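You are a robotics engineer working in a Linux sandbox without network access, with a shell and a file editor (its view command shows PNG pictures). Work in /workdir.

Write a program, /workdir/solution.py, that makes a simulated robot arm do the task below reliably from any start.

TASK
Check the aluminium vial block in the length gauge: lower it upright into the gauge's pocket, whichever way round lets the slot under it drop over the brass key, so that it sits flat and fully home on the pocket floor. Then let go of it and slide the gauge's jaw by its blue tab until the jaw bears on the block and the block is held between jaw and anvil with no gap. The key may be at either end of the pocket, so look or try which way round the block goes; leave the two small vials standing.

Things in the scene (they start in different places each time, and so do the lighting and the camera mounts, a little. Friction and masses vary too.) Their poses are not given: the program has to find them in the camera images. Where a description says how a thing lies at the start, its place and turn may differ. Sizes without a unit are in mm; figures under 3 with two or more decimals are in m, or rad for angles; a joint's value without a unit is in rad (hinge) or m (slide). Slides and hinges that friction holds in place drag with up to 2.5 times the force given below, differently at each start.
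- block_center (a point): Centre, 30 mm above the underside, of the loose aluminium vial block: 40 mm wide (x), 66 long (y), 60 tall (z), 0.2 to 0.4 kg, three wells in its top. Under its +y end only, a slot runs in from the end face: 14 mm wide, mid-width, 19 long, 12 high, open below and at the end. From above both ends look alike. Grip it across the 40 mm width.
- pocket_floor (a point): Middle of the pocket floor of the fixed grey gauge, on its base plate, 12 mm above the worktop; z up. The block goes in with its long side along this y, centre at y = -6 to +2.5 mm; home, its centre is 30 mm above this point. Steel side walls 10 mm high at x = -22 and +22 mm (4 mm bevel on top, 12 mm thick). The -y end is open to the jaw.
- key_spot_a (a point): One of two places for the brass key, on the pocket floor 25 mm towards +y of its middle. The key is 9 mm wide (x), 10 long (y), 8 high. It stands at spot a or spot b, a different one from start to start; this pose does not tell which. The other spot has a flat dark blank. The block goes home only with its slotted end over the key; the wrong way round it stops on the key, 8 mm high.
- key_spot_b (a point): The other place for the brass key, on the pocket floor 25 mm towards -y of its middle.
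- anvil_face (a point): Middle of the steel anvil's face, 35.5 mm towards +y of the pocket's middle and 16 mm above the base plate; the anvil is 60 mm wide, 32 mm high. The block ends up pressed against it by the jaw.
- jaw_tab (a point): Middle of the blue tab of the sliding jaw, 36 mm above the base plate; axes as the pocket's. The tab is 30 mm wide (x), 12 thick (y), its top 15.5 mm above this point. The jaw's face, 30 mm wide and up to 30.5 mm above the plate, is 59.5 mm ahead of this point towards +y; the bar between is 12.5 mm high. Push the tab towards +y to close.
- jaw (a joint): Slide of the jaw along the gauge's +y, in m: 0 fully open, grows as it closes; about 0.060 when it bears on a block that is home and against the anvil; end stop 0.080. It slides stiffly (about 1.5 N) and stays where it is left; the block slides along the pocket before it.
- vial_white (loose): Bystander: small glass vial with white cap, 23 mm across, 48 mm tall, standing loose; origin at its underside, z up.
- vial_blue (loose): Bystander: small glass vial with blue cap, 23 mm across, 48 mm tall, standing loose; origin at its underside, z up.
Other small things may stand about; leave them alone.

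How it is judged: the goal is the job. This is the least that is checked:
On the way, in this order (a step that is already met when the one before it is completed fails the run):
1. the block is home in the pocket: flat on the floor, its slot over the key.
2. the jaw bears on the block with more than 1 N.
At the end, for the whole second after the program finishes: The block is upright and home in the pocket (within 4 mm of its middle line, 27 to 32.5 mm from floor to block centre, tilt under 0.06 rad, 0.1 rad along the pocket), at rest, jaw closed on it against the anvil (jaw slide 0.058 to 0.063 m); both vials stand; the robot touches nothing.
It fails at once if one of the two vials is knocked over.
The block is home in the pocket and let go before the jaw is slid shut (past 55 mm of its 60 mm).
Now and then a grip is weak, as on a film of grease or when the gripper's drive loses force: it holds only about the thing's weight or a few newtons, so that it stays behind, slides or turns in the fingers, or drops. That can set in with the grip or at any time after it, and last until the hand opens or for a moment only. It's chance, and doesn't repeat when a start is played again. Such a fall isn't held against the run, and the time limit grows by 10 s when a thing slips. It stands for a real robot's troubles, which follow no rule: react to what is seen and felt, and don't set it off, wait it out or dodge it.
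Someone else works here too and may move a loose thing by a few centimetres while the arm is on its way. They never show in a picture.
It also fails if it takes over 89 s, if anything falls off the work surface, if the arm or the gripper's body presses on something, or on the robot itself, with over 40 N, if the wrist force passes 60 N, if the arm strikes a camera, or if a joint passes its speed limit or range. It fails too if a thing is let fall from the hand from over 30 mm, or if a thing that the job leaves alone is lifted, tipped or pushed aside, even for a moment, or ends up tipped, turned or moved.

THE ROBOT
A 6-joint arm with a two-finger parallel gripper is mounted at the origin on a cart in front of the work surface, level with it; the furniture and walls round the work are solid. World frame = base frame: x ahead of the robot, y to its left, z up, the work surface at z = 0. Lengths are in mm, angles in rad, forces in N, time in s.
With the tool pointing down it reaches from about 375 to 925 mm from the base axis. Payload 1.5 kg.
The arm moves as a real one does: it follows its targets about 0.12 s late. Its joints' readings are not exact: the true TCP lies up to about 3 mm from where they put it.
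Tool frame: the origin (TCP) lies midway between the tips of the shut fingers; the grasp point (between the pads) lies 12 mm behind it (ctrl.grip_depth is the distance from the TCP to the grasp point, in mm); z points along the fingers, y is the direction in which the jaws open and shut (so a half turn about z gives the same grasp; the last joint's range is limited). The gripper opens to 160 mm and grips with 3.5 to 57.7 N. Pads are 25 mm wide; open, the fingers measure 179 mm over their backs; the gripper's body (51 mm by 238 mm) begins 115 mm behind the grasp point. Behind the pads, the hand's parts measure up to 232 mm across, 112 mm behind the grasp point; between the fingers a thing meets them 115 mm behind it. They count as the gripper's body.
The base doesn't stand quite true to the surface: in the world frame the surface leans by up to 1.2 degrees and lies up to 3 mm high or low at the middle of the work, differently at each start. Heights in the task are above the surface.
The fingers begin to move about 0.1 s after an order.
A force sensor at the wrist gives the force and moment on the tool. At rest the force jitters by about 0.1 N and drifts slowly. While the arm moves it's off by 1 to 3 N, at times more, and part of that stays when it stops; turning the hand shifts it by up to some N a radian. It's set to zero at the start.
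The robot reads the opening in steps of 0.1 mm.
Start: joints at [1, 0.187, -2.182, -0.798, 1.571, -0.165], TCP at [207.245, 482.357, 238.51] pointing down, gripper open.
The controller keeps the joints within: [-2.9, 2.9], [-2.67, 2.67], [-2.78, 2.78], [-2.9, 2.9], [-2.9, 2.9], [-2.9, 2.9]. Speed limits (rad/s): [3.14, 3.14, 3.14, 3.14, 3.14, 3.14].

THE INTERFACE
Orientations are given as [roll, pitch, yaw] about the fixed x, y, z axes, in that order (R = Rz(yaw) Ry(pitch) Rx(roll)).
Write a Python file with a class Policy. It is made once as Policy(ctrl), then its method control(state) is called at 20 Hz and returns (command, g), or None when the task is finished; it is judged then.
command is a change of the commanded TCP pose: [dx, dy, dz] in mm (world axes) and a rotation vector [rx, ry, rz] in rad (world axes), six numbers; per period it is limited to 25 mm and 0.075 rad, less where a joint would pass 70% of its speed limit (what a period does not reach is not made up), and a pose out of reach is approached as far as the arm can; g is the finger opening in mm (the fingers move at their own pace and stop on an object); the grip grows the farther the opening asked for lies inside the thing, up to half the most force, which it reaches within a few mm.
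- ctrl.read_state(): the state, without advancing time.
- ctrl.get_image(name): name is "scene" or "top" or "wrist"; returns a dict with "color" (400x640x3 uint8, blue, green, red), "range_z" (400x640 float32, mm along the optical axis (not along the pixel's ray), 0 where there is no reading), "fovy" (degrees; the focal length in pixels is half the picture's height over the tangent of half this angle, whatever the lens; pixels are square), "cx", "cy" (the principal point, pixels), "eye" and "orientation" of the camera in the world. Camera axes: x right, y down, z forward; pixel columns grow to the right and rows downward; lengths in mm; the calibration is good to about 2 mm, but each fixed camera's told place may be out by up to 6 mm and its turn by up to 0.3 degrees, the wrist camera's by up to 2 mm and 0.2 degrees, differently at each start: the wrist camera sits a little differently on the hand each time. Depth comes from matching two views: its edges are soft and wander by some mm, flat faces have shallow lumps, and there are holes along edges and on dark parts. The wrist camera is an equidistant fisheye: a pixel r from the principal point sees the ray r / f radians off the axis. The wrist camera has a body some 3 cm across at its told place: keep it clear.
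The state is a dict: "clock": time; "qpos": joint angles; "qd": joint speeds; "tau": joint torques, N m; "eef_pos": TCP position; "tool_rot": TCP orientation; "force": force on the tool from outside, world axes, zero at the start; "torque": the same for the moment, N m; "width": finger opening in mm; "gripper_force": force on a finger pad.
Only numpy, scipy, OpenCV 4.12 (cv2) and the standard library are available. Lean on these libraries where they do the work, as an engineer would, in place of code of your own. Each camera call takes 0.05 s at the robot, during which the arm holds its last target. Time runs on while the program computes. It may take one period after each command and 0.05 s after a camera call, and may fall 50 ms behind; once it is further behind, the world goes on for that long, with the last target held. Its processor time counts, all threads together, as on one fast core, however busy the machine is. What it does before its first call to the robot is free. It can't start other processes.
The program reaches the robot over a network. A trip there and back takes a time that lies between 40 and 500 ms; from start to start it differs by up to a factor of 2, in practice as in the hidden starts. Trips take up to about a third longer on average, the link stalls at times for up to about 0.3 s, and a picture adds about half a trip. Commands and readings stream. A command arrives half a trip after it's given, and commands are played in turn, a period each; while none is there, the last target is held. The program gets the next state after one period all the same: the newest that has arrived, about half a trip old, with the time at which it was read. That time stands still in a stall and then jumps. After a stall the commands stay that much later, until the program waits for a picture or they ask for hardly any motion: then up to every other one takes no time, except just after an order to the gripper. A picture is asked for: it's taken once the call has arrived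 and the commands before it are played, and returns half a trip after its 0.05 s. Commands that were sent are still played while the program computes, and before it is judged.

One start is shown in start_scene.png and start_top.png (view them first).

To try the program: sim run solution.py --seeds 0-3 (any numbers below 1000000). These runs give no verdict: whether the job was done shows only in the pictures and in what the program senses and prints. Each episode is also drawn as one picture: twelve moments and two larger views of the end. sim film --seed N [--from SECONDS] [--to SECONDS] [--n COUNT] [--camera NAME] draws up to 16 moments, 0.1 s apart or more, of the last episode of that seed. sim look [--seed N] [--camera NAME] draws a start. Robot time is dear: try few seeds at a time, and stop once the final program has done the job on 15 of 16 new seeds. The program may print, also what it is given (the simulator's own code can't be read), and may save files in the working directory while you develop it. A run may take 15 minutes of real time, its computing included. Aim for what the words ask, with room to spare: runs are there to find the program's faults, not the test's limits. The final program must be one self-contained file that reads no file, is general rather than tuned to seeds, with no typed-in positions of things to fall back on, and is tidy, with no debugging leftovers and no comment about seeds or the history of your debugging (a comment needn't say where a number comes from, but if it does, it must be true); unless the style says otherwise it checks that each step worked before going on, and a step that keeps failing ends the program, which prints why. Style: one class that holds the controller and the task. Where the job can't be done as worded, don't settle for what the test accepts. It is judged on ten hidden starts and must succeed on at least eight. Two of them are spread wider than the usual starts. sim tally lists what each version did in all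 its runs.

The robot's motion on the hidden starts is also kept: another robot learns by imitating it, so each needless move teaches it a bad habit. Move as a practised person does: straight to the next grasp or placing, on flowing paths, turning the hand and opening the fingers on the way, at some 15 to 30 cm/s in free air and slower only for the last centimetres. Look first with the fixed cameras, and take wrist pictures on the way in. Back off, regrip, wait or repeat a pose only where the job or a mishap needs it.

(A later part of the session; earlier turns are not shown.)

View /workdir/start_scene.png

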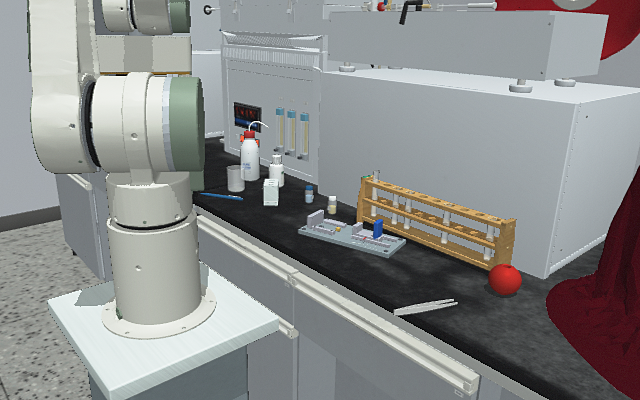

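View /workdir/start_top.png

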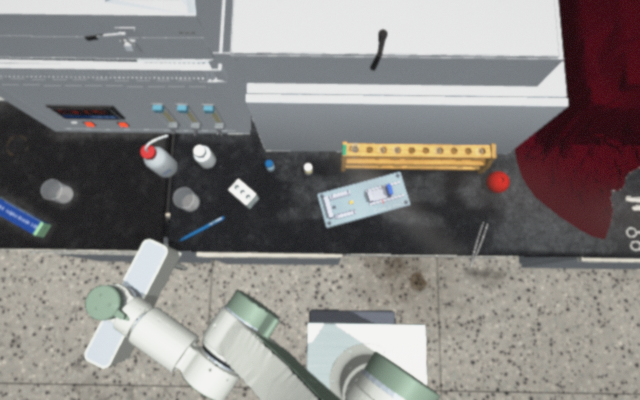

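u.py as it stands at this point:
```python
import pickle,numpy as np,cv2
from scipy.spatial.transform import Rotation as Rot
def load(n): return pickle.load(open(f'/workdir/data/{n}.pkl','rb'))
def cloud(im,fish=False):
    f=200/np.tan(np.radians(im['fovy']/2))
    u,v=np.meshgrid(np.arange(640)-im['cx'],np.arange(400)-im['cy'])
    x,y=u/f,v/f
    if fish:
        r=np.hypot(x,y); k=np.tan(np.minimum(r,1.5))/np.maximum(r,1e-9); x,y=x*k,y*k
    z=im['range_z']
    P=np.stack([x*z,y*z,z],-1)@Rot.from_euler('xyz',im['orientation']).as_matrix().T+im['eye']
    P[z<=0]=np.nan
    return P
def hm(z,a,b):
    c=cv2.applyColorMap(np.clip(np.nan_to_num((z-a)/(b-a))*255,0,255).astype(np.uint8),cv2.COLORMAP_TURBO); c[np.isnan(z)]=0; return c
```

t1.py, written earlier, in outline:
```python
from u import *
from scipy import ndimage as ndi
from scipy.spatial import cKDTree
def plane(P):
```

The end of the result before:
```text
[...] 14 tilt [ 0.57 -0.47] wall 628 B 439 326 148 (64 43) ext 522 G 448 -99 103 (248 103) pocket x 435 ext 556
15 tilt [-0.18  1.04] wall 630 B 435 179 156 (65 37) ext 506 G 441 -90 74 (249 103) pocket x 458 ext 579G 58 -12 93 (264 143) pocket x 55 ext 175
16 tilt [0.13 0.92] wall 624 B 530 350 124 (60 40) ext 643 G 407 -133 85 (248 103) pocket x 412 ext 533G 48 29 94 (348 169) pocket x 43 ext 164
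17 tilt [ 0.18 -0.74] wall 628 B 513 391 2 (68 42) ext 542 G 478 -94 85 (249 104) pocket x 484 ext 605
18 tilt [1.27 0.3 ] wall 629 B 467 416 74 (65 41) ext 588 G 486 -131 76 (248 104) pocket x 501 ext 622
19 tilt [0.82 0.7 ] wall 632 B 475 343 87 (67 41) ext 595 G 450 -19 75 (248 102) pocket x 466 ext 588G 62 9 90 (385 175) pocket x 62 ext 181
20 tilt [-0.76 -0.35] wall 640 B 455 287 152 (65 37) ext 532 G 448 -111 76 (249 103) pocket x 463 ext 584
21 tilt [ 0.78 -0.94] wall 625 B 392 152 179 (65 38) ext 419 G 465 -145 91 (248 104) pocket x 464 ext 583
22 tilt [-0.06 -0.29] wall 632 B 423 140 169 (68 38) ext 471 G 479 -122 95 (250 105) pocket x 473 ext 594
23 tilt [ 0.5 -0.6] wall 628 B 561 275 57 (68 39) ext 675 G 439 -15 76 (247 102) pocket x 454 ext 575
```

```bash
cd /workdir; cat > proto.py <<'E'
import pickle,glob,sys,numpy as np,cv2
from scipy import ndimage as ndi
from scipy.spatial.transform import Rotation as Rot
E
sed -n '/^def cloud/,/^    return P/p' u.py >> proto.py; sed -n '/^def plane/,/^    n=np/p' t1.py >> proto.py; cat >> proto.py <<'E'
def find(im):
    P=cloud(im);c=plane(P);H=P[...,2]-P[...,0]*c[0]-P[...,1]*c[1]-c[2]
    hsv=cv2.cvtColor(im['color'],cv2.COLOR_BGR2HSV)
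    m=ndi.binary_fill_holes(ndi.binary_closing((H>45)&(H<75)&(hsv[...,1]<60)&(hsv[...,2]>150)));L,n=ndi.label(m)
    for k in range(1,n+1):
        mm=L==k
        if not 150<mm.sum()<600: continue
        Q=onplane(im,P,c,60,mm);(x,y),(a,b),t=cv2.minAreaRect(Q[:,:2].astype('f4'))
        if a<b:a,b,t=b,a,t+90
        if 55<a<80 and 30<b<50: B=(x,y,np.radians(t))
    m=ndi.binary_fill_holes((np.nan_to_num(H,nan=10)>0)&(np.nan_to_num(H,nan=10)<70)&(hsv[...,2]>110)&((hsv[...,1]<70)|(abs(hsv[...,0]-110.)<15)));L,n=ndi.label(ndi.binary_opening(m,iterations=2))
    for k in range(1,n+1):
        mm=L==k
        if not 2000<mm.sum()<4000: continue
        Q=onplane(im,P,c,12,mm);(x,y),(a,b),t=cv2.minAreaRect(Q[:,:2].astype('f4'))
        if a<b:a,b,t=b,a,t+90
        t=np.radians(t)
        if x>300:G=(x+62*np.cos(t),y+62*np.sin(t),t)
    return c,B,G
class Policy:
    def __init__(s,ctrl):
        s.c=ctrl;s.gen=s.run();s.log=[];s.d={};s.g=160
    def control(s,st):
        s.st=st
        r=next(s.gen,None)
        if r is None:
            s.d['log']=s.log
            pickle.dump(s.d,open('/workdir/data/pro_%d.pkl'%len(glob.glob('/workdir/data/pro_*')),'wb'));return None
        s.log.append((st,s.p.copy(),s.yaw,s.g));return r,s.g
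    def mv(s,p,yaw,v=200):
        p=np.array(p,float);p0,y0=s.p.copy(),s.yaw
        n=int(max(np.linalg.norm(p-p0)/v*1.5,abs(yaw-y0)/.9,.3)*20)+1
        for i in range(1,n+1):
            t=i/n;t=t*t*(3-2*t);q=p0+(p-p0)*t;y=y0+(yaw-y0)*t
            c=np.r_[q-s.p,0,0,y-s.yaw];s.p,s.yaw=q,y;yield c
    def wait(s,n):
        for i in range(n): yield np.zeros(6)
    def pic(s,k,n='wrist'):
        s.d[k]=s.c.get_image(n);s.d[k+'_st']=s.c.read_state()
    def run(s):
        s.p=s.st['eef_pos'].copy();s.yaw=s.st['tool_rot'][2]
        s.pic('top','top');s.pic('scene','scene');s.pic('w0');c,B,G=find(s.d['top']);s.d['BG']=c,B,G
        z=lambda a:c@[a[0],a[1],1]
        s.g=80
        yield from s.mv([B[0],B[1],z(B)+130],B[2]);s.pic('b1')
        yield from s.mv([B[0],B[1],z(B)+85],B[2]);s.pic('b2');yield from s.wait(8);s.pic('b3')
        yield from s.mv([B[0],B[1],z(B)+30],B[2],100);yield from s.wait(3)
        s.g=30;yield from s.wait(20);s.pic('b4');s.pic('s1','scene')
        yield from s.mv([B[0],B[1],z(B)+100],B[2]);yield from s.wait(8)
        yield from s.mv([G[0]-10,G[1],z(G)+100],G[2]);s.pic('g1');s.pic('s2','scene')
        yield from s.mv([G[0]-70,G[1],z(G)+100],G[2]);s.pic('g2')
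        yield from s.mv([G[0]-70,G[1],z(G)+100],G[2]-np.pi)
        yield from s.mv([G[0]-10,G[1],z(G)+100],G[2]-np.pi);s.pic('g3');yield from s.wait(6)
        f0=s.st['force'][2]
        for i in range(150):
            if s.st['force'][2]-f0>10:break
            s.p[2]-=.6;yield np.array([0,0,-.6,0,0,0])
        yield from s.wait(10);s.pic('g4')
E
sim run proto.py --seeds 6-6
```

```text
seed 6: ran (23.17 s, 0.06 s of it while the program computed)
  peaks (forces smoothed over 0.04 s; joint_speed as a share of its limit): {'wrist_N': 11.82, 'joint_speed': 0.43}
seed 6 drawn, picture: /workdir/pics/film_25_6.png
1 run
```

```bash
cd /workdir; python3 -c "
from u import *
np.set_printoptions(precision=2,suppress=True,linewidth=200)
d=load('pro_0')
rows=[np.hstack([d[k]['color'],hm(cloud(d[k],1)[...,2],-10,90)]) for k in ('b1','b3','b4','g1','g3')]
cv2.imwrite('m.png',np.vstack(rows))
L=d['log']
for i,(st,p,y,g) in enumerate(L):
    if i<6 or i%6==0 or i>len(L)-18: print(i,round(st['clock'],2),p,st['eef_pos']-p,round(y,3),st['tool_rot'].round(3).tolist(),st['force'],st['torque'],g,round(st['width'],1),round(st['gripper_force'],1))
"
```

View /workdir/m.png

View /workdir/pics/film_25_6.png

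```text
0 0.0 [206.54 480.79 237.15] [-0.29  0.23  0.12] 1.164 [-3.14, 0.006, 1.165] [0. 0. 0.] [ 0.   -0.01  0.01] 80 160.0 0.0
1 0.74 [207.41 480.12 236.81] [-1.14  0.94  0.5 ] 1.162 [-3.14, 0.006, 1.165] [0.06 0.06 0.06] [-0.01  0.01  0.01] 80 160.0 0.0
2 0.79 [208.82 479.01 236.25] [-2.56  2.05  1.05] 1.157 [-3.14, 0.006, 1.165] [-0.08 -0.05  0.13] [ 0.01  0.   -0.01] 80 160.0 0.0
3 0.84 [210.76 477.5  235.49] [-4.5   3.56  1.82] 1.151 [-3.14, 0.006, 1.165] [ 0.07  0.01 -0.04] [ 0.   -0.   -0.01] 80 160.0 0.0
4 0.89 [213.2  475.59 234.53] [-6.94  5.47  2.77] 1.144 [-3.14, 0.006, 1.165] [0.11 0.08 0.11] [-0.    0.01 -0.  ] 80 160.0 0.0
5 0.93 [216.12 473.31 233.38] [-9.85  7.75  3.93] 1.135 [-3.14, 0.006, 1.165] [ 0.07  0.15 -0.01] [0.   0.   0.01] 80 159.2 0.0
6 0.95 [219.48 470.68 232.06] [-13.18  10.38   5.26] 1.124 [-3.14, 0.006, 1.165] [-0.47  0.22 -0.26] [-0.01  0.04 -0.01] 80 156.6 0.0
12 1.29 [247.87 448.5  220.89] [-33.66  28.12  15.06] 1.037 [-3.142, 0.001, 1.143] [-0.07 -0.18  0.02] [-0.01  0.01 -0.01] 80 91.0 0.0
18 1.59 [286.54 418.28 205.66] [-54.22  44.29  22.84] 0.918 [-3.141, 0.0, 1.087] [-0.58 -0.38  0.84] [-0.01  0.02 -0.  ] 80 80.0 0.0
24 1.88 [330.37 384.04 188.41] [-64.88  53.    27.3 ] 0.783 [-3.142, -0.0, 0.986] [-1.03  0.36  0.14] [ 0.    0.02 -0.02] 80 80.0 0.0
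30 2.19 [374.2  349.8  171.16] [-65.87  53.89  27.79] 0.648 [3.142, -0.0, 0.855] [-0.06  0.06 -1.08] [-0.    0.02 -0.01] 80 80.0 0.0
36 2.48 [412.87 319.58 155.93] [-61.25  50.33  25.96] 0.529 [3.142, -0.0, 0.722] [-0.05 -0.58  0.81] [-0.02  0.   -0.01] 80 80.0 0.0
42 2.79 [441.26 297.4  144.76] [-47.23  38.02  19.24] 0.442 [3.142, 0.002, 0.589] [ 0.41 -0.6   0.31] [-0.01 -0.01  0.02] 80 80.0 0.0
48 3.08 [454.2  287.29 139.67] [-27.08  23.04  11.94] 0.402 [3.141, 0.001, 0.488] [ 0.44 -0.17  0.2 ] [-0.03 -0.    0.  ] 80 80.0 0.0
54 3.8 [454.49 287.06 103.47] [ 1.05  1.65 37.48] 0.401 [3.141, -0.001, 0.402] [-0.34 -0.56  0.05] [-0.06  0.05  0.01] 80 80.0 0.0
60 4.35 [454.49 287.06  94.55] [1.75 1.72 1.45] 0.401 [-3.142, -0.001, 0.401] [ 0.48 -0.05  0.52] [-0.01 -0.03  0.02] 80 80.0 0.0
66 4.86 [454.49 287.06  92.45] [1.4  1.62 4.09] 0.401 [-3.142, -0.002, 0.401] [ 0.05 -0.63 -0.02] [-0.02  0.01  0.03] 80 80.0 0.0
72 5.17 [454.49 287.06  69.48] [ 1.38  1.56 25.1 ] 0.401 [-3.142, -0.001, 0.401] [ 0.29 -0.62  0.49] [0.01 0.02 0.02] 80 80.0 0.0
78 5.48 [454.49 287.06  44.09] [ 0.86  1.24 26.83] 0.401 [-3.142, 0.001, 0.401] [ 0.72 -0.75  0.4 ] [-0.02  0.01  0.  ] 80 80.0 0.0
84 5.78 [454.49 287.06  39.55] [-0.06  0.82  5.34] 0.401 [-3.142, 0.003, 0.401] [-0.5  -0.52 -0.2 ] [-0.02  0.01 -0.01] 80 80.0 0.0
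90 6.08 [454.49 287.06  39.55] [1.13 1.34 1.31] 0.401 [-3.142, -0.0, 0.401] [ 0.26 -0.18  0.32] [-0.01 -0.01  0.02] 30 80.0 0.0
96 6.38 [454.49 287.06  39.55] [1.1  1.32 1.32] 0.401 [-3.141, -0.0, 0.401] [ 0.16 -0.3   0.16] [0.04 0.07 0.02] 30 40.2 28.4
102 6.67 [454.49 287.06  39.55] [1.12 1.33 1.32] 0.401 [-3.142, -0.0, 0.401] [-0.08 -0.37  0.2 ] [0.   0.05 0.  ] 30 40.2 28.4
108 7.48 [454.49 287.06  60.59] [  1.12   1.33 -19.71] 0.401 [-3.142, -0.0, 0.401] [ 0.01 -0.61  0.22] [-0.01  0.05  0.02] 30 40.2 28.4
114 7.78 [454.49 287.06 107.92] [ -0.1   0.8 -47.5] 0.401 [-3.142, 0.005, 0.401] [ 0.41 -0.19 -2.82] [ 0.02  0.01 -0.  ] 30 40.2 28.4
120 8.08 [454.49 287.06 109.55] [2.06 1.87 1.63] 0.401 [3.142, -0.007, 0.401] [ 0.16 -0.62 -0.33] [-0.01  0.    0.02] 30 40.2 28.4
126 8.38 [454.57 282.36 109.55] [-0.07  5.52  0.19] 0.423 [3.142, 0.003, 0.401] [ 0.12 -0.32 -2.37] [-0.01  0.01  0.02] 30 40.2 28.4
132 8.68 [455.12 249.72 109.5 ] [ 0.64 34.63  0.8 ] 0.573 [-3.141, 0.001, 0.425] [ 0.69  0.22 -2.05] [ 0.08 -0.01  0.02] 30 40.2 28.4
138 8.97 [455.99 197.17 109.43] [ 0.28 56.76  0.98] 0.814 [-3.141, 0.0, 0.564] [ 0.76  0.49 -2.14] [ 0.03 -0.02  0.  ] 30 40.2 28.4
144 9.28 [456.98 137.98 109.34] [ 0.57 61.09  1.27] 1.086 [3.142, 0.0, 0.814] [-0.13  0.12 -2.75] [0.02 0.01 0.  ] 30 40.2 28.4
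150 9.57 [457.86  85.43 109.27] [ 0.93 56.04  1.46] 1.327 [3.141, -0.0, 1.076] [-0.62  0.23 -2.44] [-0.01  0.01  0.  ] 30 40.2 28.4
156 9.86 [458.41  52.79 109.22] [ 1.39 38.12  1.56] 1.477 [3.141, 0.0, 1.305] [-0.41  0.38 -2.4 ] [-0.02  0.01  0.  ] 30 40.2 28.4
162 10.76 [445.52  48.09 109.22] [14.05  1.24  1.27] 1.499 [3.141, 0.0, 1.498] [-0.87  0.02 -2.01] [-0.01  0.02 -0.02] 30 40.2 28.4
168 11.06 [400.16  48.09 109.22] [45.74  1.58  1.89] 1.499 [3.138, 0.0, 1.5] [ 0.29  0.21 -1.97] [-0.01 -0.1  -0.  ] 30 40.2 28.4
174 11.59 [398.48  48.09 109.22] [1.77 1.41 1.81] 1.453 [3.14, 0.0, 1.499] [-0.68  0.15 -2.57] [ 0.04  0.06 -0.01] 30 40.2 28.4
180 11.91 [398.48  48.09 109.22] [1.66 1.29 1.57] 1.29 [3.14, -0.0, 1.452] [-0.35 -0.04 -2.03] [ 0.01  0.02 -0.02] 30 40.2 28.4
186 12.21 [398.48  48.09 109.22] [1.49 1.29 1.48] 1.033 [3.141, -0.0, 1.295] [-0.37  0.18 -1.78] [ 0.  0. -0.] 30 40.2 28.4
192 12.5 [398.48  48.09 109.22] [1.49 1.3  1.47] 0.704 [3.141, -0.0, 1.092] [ 0.1   0.11 -2.06] [0.   0.02 0.  ] 30 40.2 28.4
198 12.8 [398.48  48.09 109.22] [1.48 1.29 1.47] 0.328 [3.141, -0.001, 0.821] [-0.77  0.04 -2.18] [0.01 0.02 0.  ] 30 40.2 28.4
204 13.11 [398.48  48.09 109.22] [1.48 1.3  1.47] -0.072 [3.141, -0.001, 0.448] [ 0.34 -0.33 -1.86] [0.01 0.   0.01] 30 40.2 28.4
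210 13.41 [398.48  48.09 109.22] [1.48 1.3  1.47] -0.472 [3.141, -0.001, 0.054] [-0.31 -0.74 -2.29] [-0.01  0.02  0.02] 30 40.2 28.4
216 13.71 [398.48  48.09 109.22] [1.48 1.3  1.47] -0.848 [-3.141, -0.001, -0.348] [ 0.04 -0.91 -2.55] [-0.03  0.02  0.04] 30 40.2 28.4
222 14.01 [398.48  48.09 109.22] [1.48 1.3  1.47] -1.177 [-3.141, -0.001, -0.734] [-0.16 -1.07 -2.4 ] [-0.04  0.01  0.03] 30 40.2 28.4
228 14.3 [398.48  48.09 109.22] [1.48 1.3  1.47] -1.435 [-3.141, -0.0, -1.07] [-0.36 -1.19 -1.75] [-0.02  0.03  0.05] 30 40.2 28.4
234 14.59 [398.48  48.09 109.22] [1.48 1.3  1.47] -1.597 [-3.141, -0.0, -1.347] [-0.08 -1.1  -1.93] [-0.02  0.03  0.04] 30 40.2 28.4
240 14.89 [400.16  48.09 109.22] [-0.2   1.3   1.47] -1.643 [-3.141, -0.0, -1.538] [-0.59 -1.05 -1.89] [-0.01  0.03  0.03] 30 40.2 28.4
246 15.21 [445.52  48.09 109.22] [-45.77   1.32   1.39] -1.643 [-3.141, 0.0, -1.625] [-0.3  -1.54 -2.12] [-0.01  0.03  0.04] 30 40.2 28.4
252 15.95 [458.48  48.09 109.22] [-0.11  0.95  0.53] -1.643 [3.14, 0.0, -1.644] [-1.45 -1.46 -2.65] [-0.02  0.11  0.05] 30 40.2 28.4
258 16.25 [458.48  48.09 107.42] [0.02 1.36 2.36] -1.643 [3.14, 0.0, -1.643] [-0.77 -1.46 -2.05] [-0.02  0.04  0.04] 30 40.2 28.4
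264 16.54 [458.48  48.09 103.82] [1.22 1.31 5.4 ] -1.643 [-3.141, -0.0, -1.643] [-0.46 -1.6  -1.94] [-0.05  0.04  0.04] 30 40.2 28.4
270 16.85 [458.48  48.09 100.22] [1.27 1.34 4.92] -1.643 [-3.141, 0.0, -1.643] [-0.47 -1.35 -1.86] [-0.02  0.03  0.05] 30 40.2 28.4
276 17.05 [458.48  48.09  96.62] [1.13 1.35 6.07] -1.643 [-3.141, 0.0, -1.643] [-0.5  -1.5  -2.06] [-0.02  0.02  0.06] 30 40.2 28.4
282 17.45 [458.48  48.09  93.02] [1.41 1.33 6.78] -1.643 [-3.14, 0.0, -1.643] [-0.53 -1.28 -1.96] [-0.02  0.02  0.05] 30 40.2 28.4
288 17.75 [458.48  48.09  89.42] [1.02 1.36 6.39] -1.643 [3.142, 0.0, -1.643] [-0.33 -1.45 -2.22] [-0.03  0.05  0.04] 30 40.2 28.4
294 18.05 [458.48  48.09  85.82] [1.05 1.36 6.43] -1.643 [-3.142, 0.0, -1.643] [-0.48 -1.25 -2.22] [-0.02  0.02  0.06] 30 40.2 28.4
300 18.34 [458.48  48.09  82.22] [1.05 1.36 6.54] -1.643 [-3.142, 0.0, -1.643] [-0.9  -1.68 -2.  ] [-0.    0.03  0.05] 30 40.2 28.4
306 18.64 [458.48  48.09  78.62] [1.05 1.35 6.54] -1.643 [-3.142, 0.0, -1.643] [-0.68 -1.33 -2.06] [-0.03  0.05  0.04] 30 40.2 28.4
312 18.95 [458.48  48.09  75.02] [1.05 1.36 6.44] -1.643 [-3.142, 0.0, -1.643] [-0.67 -1.18 -1.91] [-0.04  0.03  0.04] 30 40.2 28.4
318 19.23 [458.48  48.09  71.42] [1.05 1.36 6.64] -1.643 [-3.142, 0.0, -1.643] [-0.54 -1.22 -2.14] [-0.02  0.02  0.03] 30 40.2 28.4
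324 19.55 [458.48  48.09  67.82] [1.05 1.36 6.44] -1.643 [-3.142, 0.0, -1.643] [-0.34 -1.39 -2.08] [-0.03  0.01  0.05] 30 40.2 28.4
330 19.85 [458.48  48.09  64.22] [1.05 1.35 6.44] -1.643 [-3.142, 0.0, -1.643] [-0.52 -1.2  -1.87] [-0.02  0.04  0.05] 30 40.2 28.4
336 20.15 [458.48  48.09  60.62] [1.05 1.36 6.44] -1.643 [-3.142, 0.0, -1.643] [-0.41 -0.8  -1.77] [-0.01  0.03  0.02] 30 40.2 28.4
342 20.44 [458.48  48.09  57.02] [1.03 1.36 6.53] -1.643 [3.142, 0.0, -1.643] [-0.37 -1.11 -1.81] [-0.01  0.02  0.06] 30 40.2 28.4
347 20.7 [458.48  48.09  54.02] [2.6  1.07 8.07] -1.643 [-3.136, -0.0, -1.643] [ 0.26 -2.18  3.99] [-0.09 -0.26 -0.  ] 30 40.2 28.3
348 20.75 [458.48  48.09  53.42] [3.04 1.15 8.1 ] -1.643 [-3.136, 0.0, -1.644] [ 2.88 -1.68  2.38] [-0.07 -0.86 -0.04] 30 40.2 28.3
349 20.8 [458.48  48.09  52.82] [3.28 1.1  8.31] -1.643 [-3.135, 0.0, -1.644] [ 3.27 -1.95  3.64] [-0.05 -1.01 -0.05] 30 40.2 28.3
350 20.85 [458.48  48.09  52.22] [3.63 1.13 8.46] -1.643 [-3.134, 0.0, -1.644] [ 4.19 -2.    4.77] [-0.07 -1.23 -0.05] 30 40.2 28.3
351 20.9 [458.48  48.09  51.62] [3.92 1.07 8.64] -1.643 [-3.134, 0.0, -1.644] [ 4.96 -2.05  5.92] [-0.05 -1.45 -0.05] 30 40.2 28.3
352 20.95 [458.48  48.09  51.02] [4.25 1.07 8.84] -1.643 [-3.133, 0.0, -1.644] [ 5.84 -1.82  6.79] [-0.09 -1.65 -0.06] 30 40.2 28.3
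353 20.98 [458.48  48.09  50.42] [4.45 1.06 9.19] -1.643 [-3.132, 0.0, -1.644] [ 5.78 -1.94  7.24] [-0.07 -1.71 -0.05] 30 40.2 28.3
354 21.05 [458.48  48.09  50.42] [4.89 1.01 8.69] -1.643 [-3.131, 0.0, -1.644] [ 5.8  -2.48  8.59] [-0.11 -1.64 -0.02] 30 40.2 28.4
355 21.1 [458.48  48.09  50.42] [5.08 0.84 8.35] -1.643 [-3.13, -0.0, -1.643] [ 4.83 -2.71 11.23] [-0.17 -1.38  0.02] 30 40.2 28.4
356 21.14 [458.48  48.09  50.42] [5.33 0.84 7.96] -1.643 [-3.129, -0.0, -1.644] [ 6.83 -2.3   8.21] [-0.19 -1.93 -0.07] 30 40.1 28.4
357 21.2 [458.48  48.09  50.42] [5.33 0.66 6.99] -1.643 [-3.13, -0.001, -1.645] [10.13 -2.84  0.11] [-0.36 -3.09 -0.21] 30 40.1 28.7
358 21.24 [458.48  48.09  50.42] [5.42 0.69 6.27] -1.643 [-3.13, -0.0, -1.645] [10.88 -2.43  0.04] [-0.32 -3.14 -0.25] 30 40.1 28.7
359 21.3 [458.48  48.09  50.42] [5.48 0.76 5.57] -1.643 [-3.13, -0.0, -1.645] [10.58 -2.25  0.35] [-0.29 -3.05 -0.24] 30 40.1 28.7
360 21.34 [458.48  48.09  50.42] [5.5  0.77 5.02] -1.643 [-3.13, -0.0, -1.645] [10.57 -2.32  0.4 ] [-0.28 -3.09 -0.25] 30 40.1 28.7
361 21.4 [458.48  48.09  50.42] [5.47 0.75 4.32] -1.643 [-3.13, -0.0, -1.645] [10.56 -2.45  0.83] [-0.27 -3.08 -0.25] 30 40.0 28.7
362 21.45 [458.48  48.09  50.42] [5.49 0.75 3.79] -1.643 [-3.131, -0.0, -1.645] [10.62 -2.38  0.59] [-0.27 -3.14 -0.22] 30 40.0 28.7
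363 21.5 [458.48  48.09  50.42] [5.5  0.75 3.56] -1.643 [-3.131, -0.0, -1.645] [10.42 -2.37  0.67] [-0.27 -3.12 -0.23] 30 40.0 28.7
```

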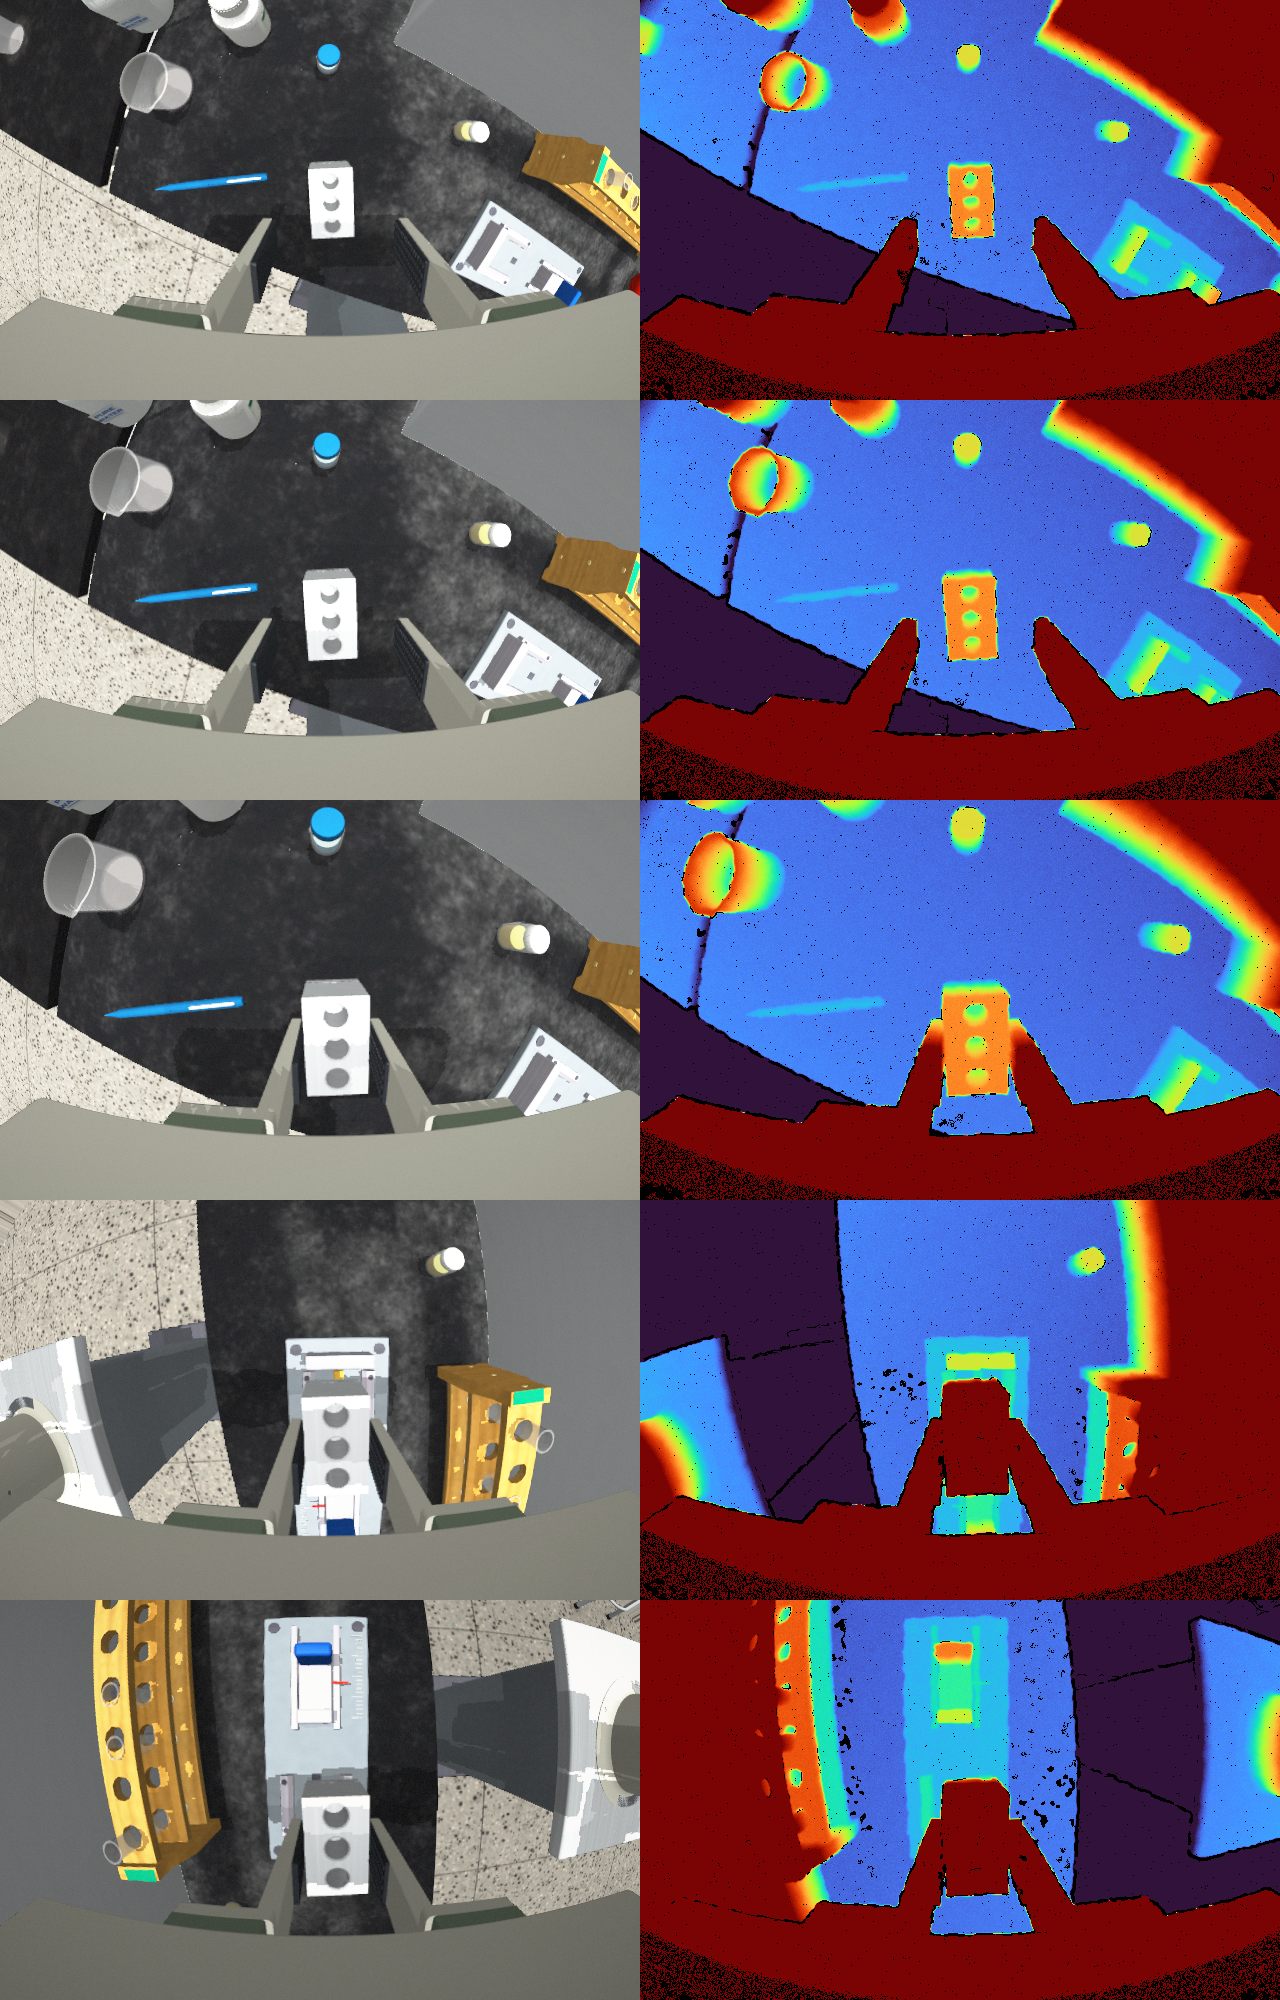

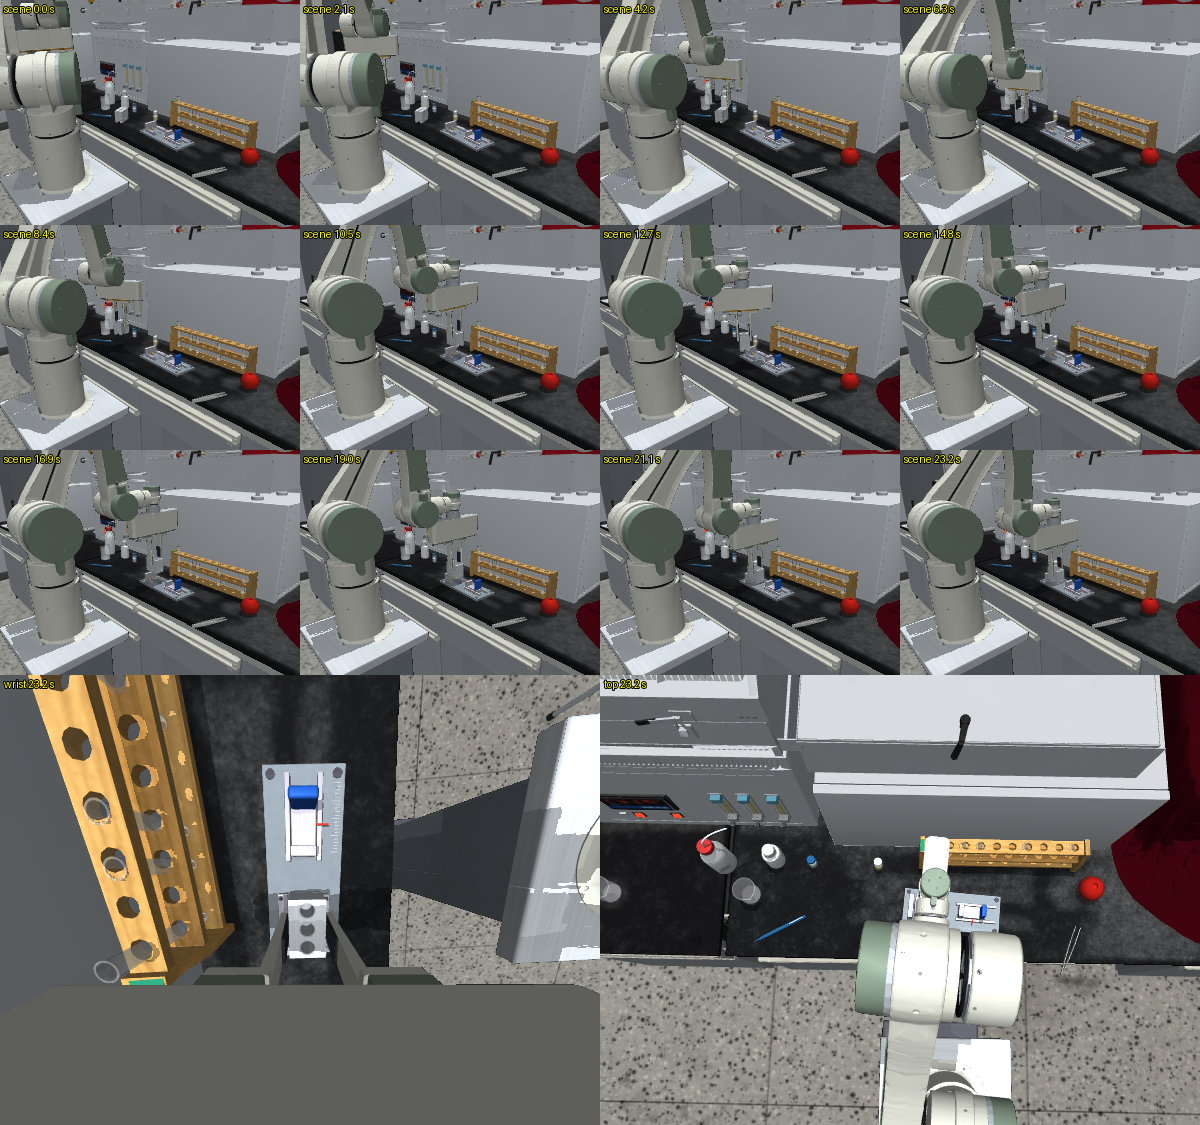

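```bash
cd /workdir; cat > t2.py <<'E'
from u import *
from t1 import plane
np.set_printoptions(precision=2,suppress=True,linewidth=200)
d=load('pro_0');c0,B,G=d['BG']
def proj(im,P):
    f=200/np.tan(np.radians(im['fovy']/2));q=(P-im['eye'])@Rot.from_euler('xyz',im['orientation']).as_matrix()
    r=np.hypot(q[...,0],q[...,1]);k=f*np.arctan2(r,q[...,2])/r
    return (q[...,0]*k+im['cx']).astype('f4'),(q[...,1]*k+im['cy']).astype('f4')
rows=[]
for k in ('b1','b3','g1','g2','g3'):
    P=cloud(d[k],1);print(k,plane(P)*[57.3,57.3,1],plane(P)@[460,100,1],c0*[57.3,57.3,1],c0@[460,100,1])
for k,h in (('g2',12),('g2',44),('g2',22),('g3',12),('g3',63.5)):
    im=d[k];c=plane(cloud(im,1))
    Y,X=np.meshgrid(np.arange(-210,80,.25),np.arange(-60,60,.25));t=G[2]
    x=G[0]+Y*np.cos(t)+X*np.sin(t);y=G[1]+Y*np.sin(t)-X*np.cos(t)
    I=cv2.remap(im['color'],*proj(im,np.stack([x,y,c[0]*x+c[1]*y+c[2]+h],-1)),cv2.INTER_CUBIC)
    for v in range(-200,80,10): cv2.line(I,((v+210)*4,0),((v+210)*4,12 if v%50 else 30),(0,255,255))
    rows.append(I)
cv2.imwrite('m.png',np.vstack(rows))
im=d['b3'];st=d['b3_st'];R=Rot.from_euler('xyz',st['tool_rot']).as_matrix();Q=((cloud(im,1)-st['eef_pos'])@R).reshape(-1,3);Q=Q[np.isfinite(Q[:,0])]
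Q=Q[(abs(Q[:,0])<60)&(abs(Q[:,1])<130)]
for z in range(5,-170,-10):
    q=Q[(Q[:,2]<z)&(Q[:,2]>z-10)]
    if len(q):print(z,len(q),np.percentile(q[:,0],[1,99]),np.percentile(q[:,1],[1,99]),np.percentile(abs(q[:,1]),1))
E
python3 t2.py
```

View /workdir/m.png

```text
b1 [-1.    0.39  9.99] 2.6466399136620415 [-0.73  0.04 15.15] 9.357999004122412
b3 [-1.    0.39 10.09] 2.7122090959490466 [-0.73  0.04 15.15] 9.357999004122412
g1 [-0.95  0.29 10.79] 3.6484294918199014 [-0.73  0.04 15.15] 9.357999004122412
g2 [-0.95  0.3  10.77] 3.685602325901348 [-0.73  0.04 15.15] 9.357999004122412
g3 [-0.74  0.37  9.04] 3.7655607257225006 [-0.73  0.04 15.15] 9.357999004122412
5 87 [-32.77  11.83] [-62.21  58.78] 40.17817490541237
-5 284 [-35.64  12.46] [-63.94  56.51] 39.24872920417756
-15 384 [-24.26  12.51] [-58.05  50.59] 39.3374966236924
-25 430 [-39.57  12.45] [-59.93  61.5 ] 39.10642016912381
-35 527 [-37.08  12.58] [-57.46  53.48] 38.81077577391864
-45 591 [-29.83  12.6 ] [-53.09  62.59] 38.91538966091457
-55 709 [-26.88  12.54] [-51.93  52.28] 39.02830983104761
-65 1239 [-17.75  12.4 ] [-50.47  53.25] 39.090497183871435
-75 953 [-15.49  12.76] [-65.71  55.95] 41.77684496829927
-85 1124 [-11.18  12.72] [-54.57  53.07] 41.904507310354575
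-95 1242 [-7.85 12.83] [-65.93  62.27] 25.408549986872277
-105 972 [-0.75 16.15] [-93.6  87. ] 10.710326292214898
-115 2025 [ 8.11 20.94] [-77.5   83.94] 14.535320872234427
-125 2589 [15.19 22.39] [-96.29  91.18] 4.965139227323984
-135 11784 [22.42 24.86] [-101.63  100.03] 0.6350237423940759
-145 17573 [22.67 25.22] [-101.49   90.76] 0.6021451616699504
-155 13086 [ 2.84 25.37] [-109.89   89.22] 1.2623169118602837
-165 63 [-9.92 -0.4 ] [-126.11  104.52] 99.14053401108487
```

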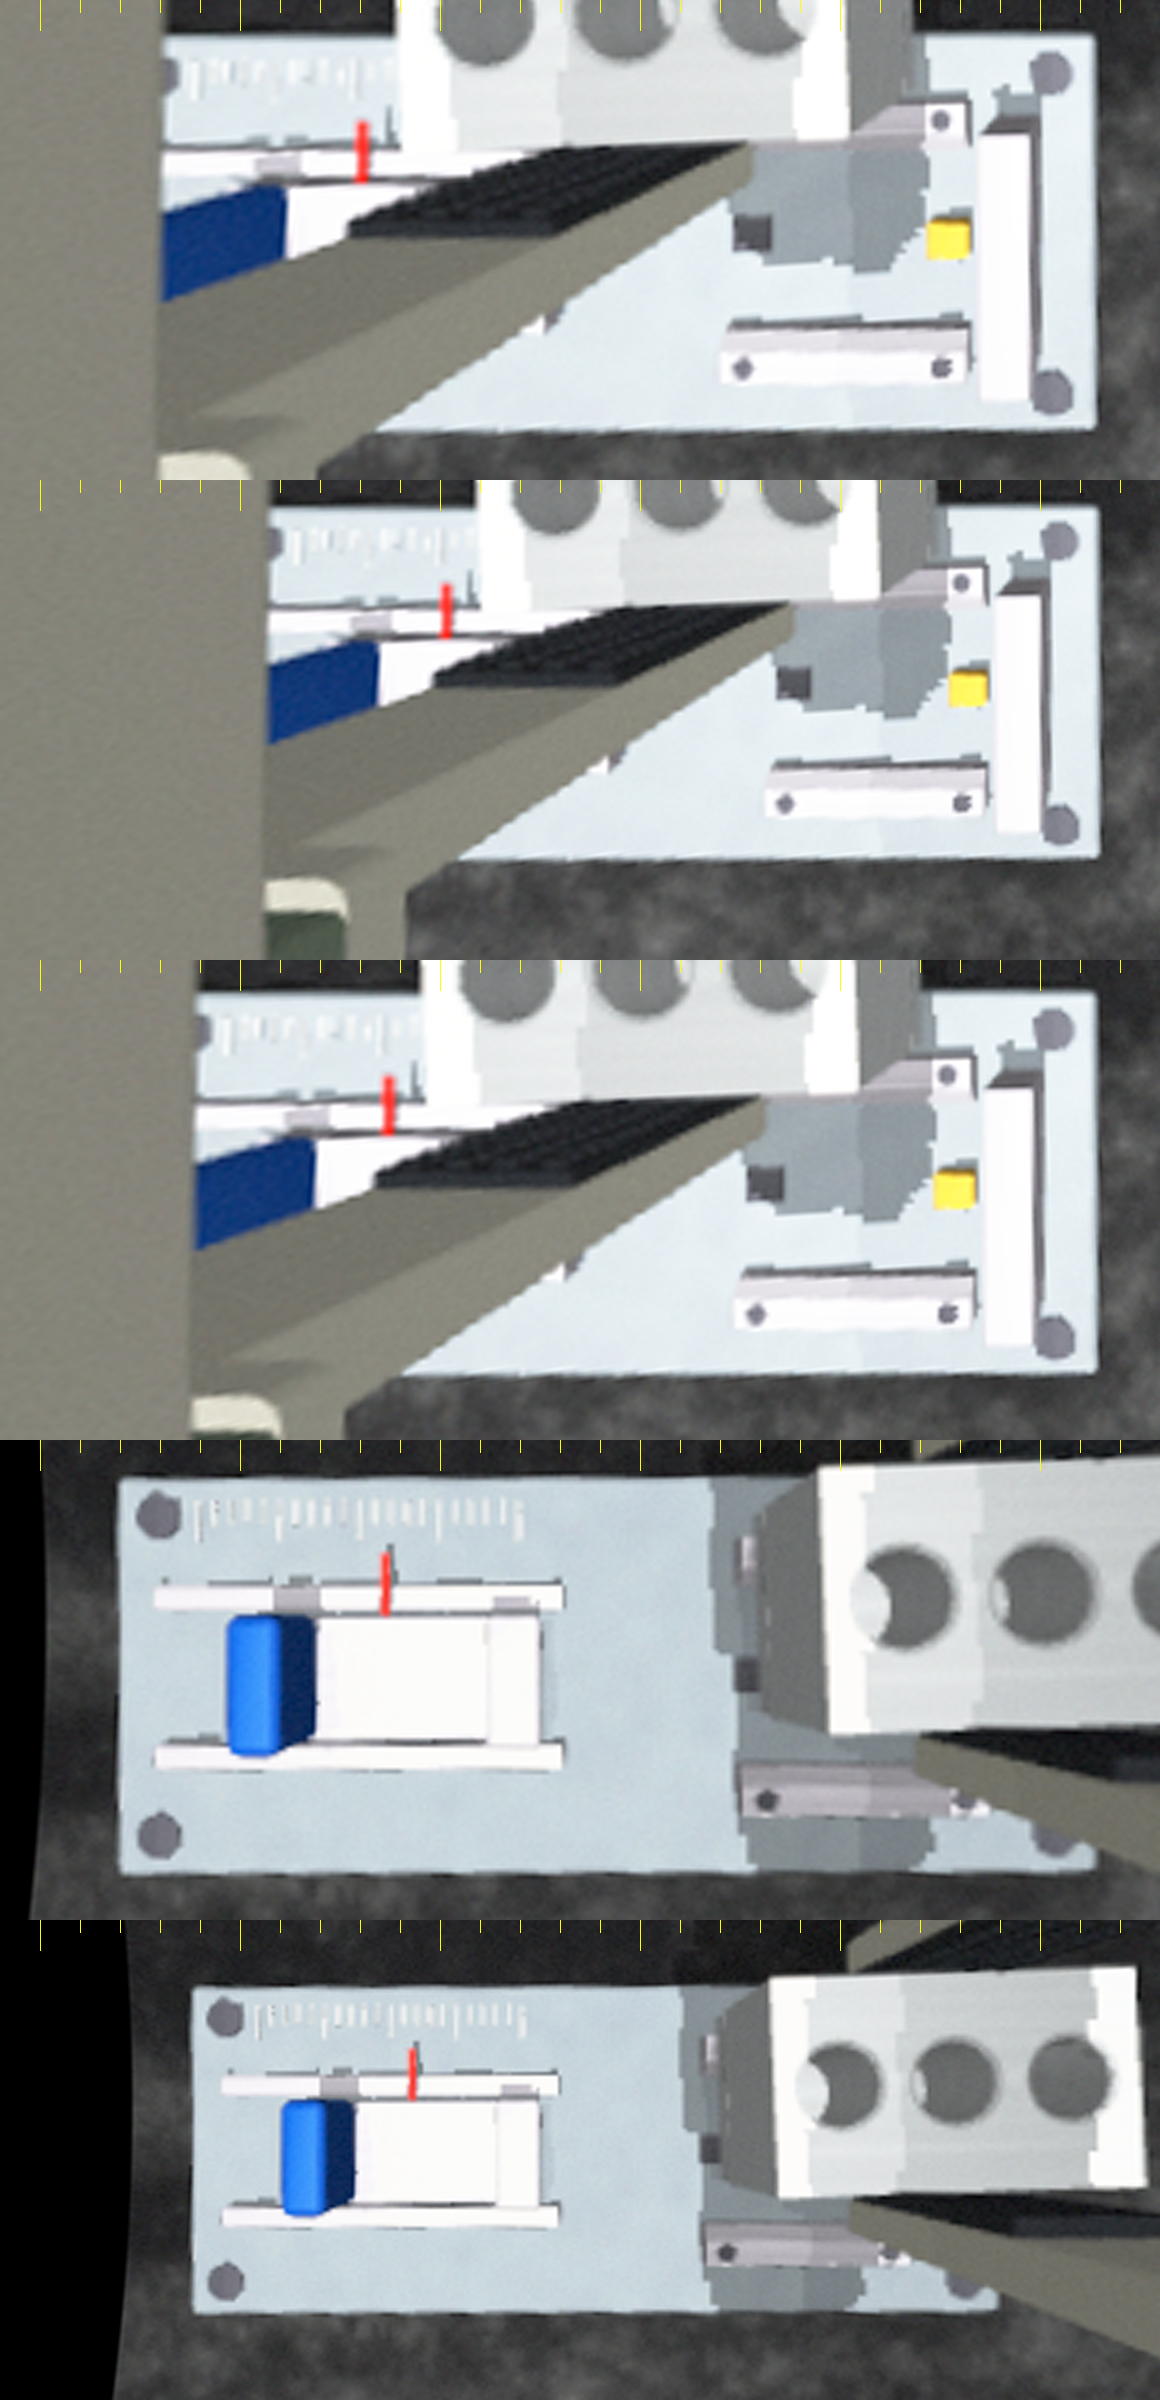

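```bash
cd /workdir; cat > t3.py <<'E'
from u import *
from scipy.optimize import least_squares
np.set_printoptions(precision=2,suppress=True,linewidth=200)
d=load('pro_0')
for k in ('w0','b1','b2','b3','b4','g1','g2','g3','g4'):
    st=d[k+'_st'];R=Rot.from_euler('xyz',st['tool_rot']).as_matrix();w=d[k]
    print(k,R.T@(w['eye']-st['eef_pos']),Rot.from_matrix(R.T@Rot.from_euler('xyz',w['orientation']).as_matrix()).as_rotvec()*57.3,st['qpos'])
S=[l[0] for l in d['log']];q=np.array([s['qpos'] for s in S]);p=np.array([s['eef_pos'] for s in S])
r=p[:,0]*np.cos(q[:,0])+p[:,1]*np.sin(q[:,0]);l=-p[:,0]*np.sin(q[:,0])+p[:,1]*np.cos(q[:,0])
print(l.mean(),l.std())
for sg in (1,-1):
  a=q[:,1];b=a+sg*q[:,2]
  A=np.c_[np.sin(a),np.cos(a),np.sin(b),np.cos(b),np.ones(len(a))]
  for y in (r,p[:,2]):
    c=np.linalg.lstsq(A,y,rcond=None)[0];print(sg,c,(A@c-y).std())
print(np.polyfit(q[:,4]-np.pi/2,l,1))
P=cloud(d['g3'],1);Q=P[(P[...,0]>570)&(P[...,0]<615)&np.isfinite(P[...,0])];print(np.percentile(Q[:,2],[90,99,99.9,100]))
E
python3 t3.py
```

```text
w0 [  74.68   -7.48 -198.21] [-10.72 -10.79  89.55] [ 1.    0.19 -2.18 -0.79  1.57 -0.17]
b1 [  73.81   -9.35 -198.7 ] [-10.74 -10.76  89.3 ] [ 0.4   0.45 -2.25 -1.13  1.57  0.  ]
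b2 [  75.67   -7.66 -212.27] [-10.27 -10.34  89.57] [ 0.4   0.58 -2.27 -1.27  1.57  0.  ]
b3 [  74.72   -7.49 -198.24] [-10.71 -10.79  89.55] [ 0.4   0.58 -2.27 -1.28  1.57  0.  ]
b4 [  74.68   -7.48 -198.21] [-10.72 -10.79  89.55] [ 0.4   0.75 -2.27 -1.45  1.57  0.  ]
g1 [  77.41   -6.63 -198.21] [-10.67 -10.88  90.3 ] [-0.08  0.47 -2.5  -1.4   1.57 -1.57]
g2 [  75.15   -1.24 -198.48] [-10.78 -10.73  89.55] [-0.09  0.44 -2.68 -1.55  1.57 -1.59]
g3 [  75.27    0.08 -198.14] [-10.75 -10.77  89.57] [-0.08  0.47 -2.5  -1.4   1.57  1.56]
g4 [  74.69   -7.48 -198.21] [-10.72 -10.79  89.55] [-0.08  0.7  -2.51 -1.65  1.57  1.56]
86.33160319669415 0.03635159708918317
1 [-51.53 464.   -96.32 315.64 115.79] 1.287834052507784
1 [-459.88  -83.41 -125.46   14.84  292.04] 3.122470380700419
-1 [436.72  23.99 328.97  17.34 195.57] 0.6859093577844927
-1 [ 12.33 438.64  -3.77 347.13  56.19] 0.5172687615885235
[275.17  86.33]
[118.48 144.55 276.87 278.52]
```

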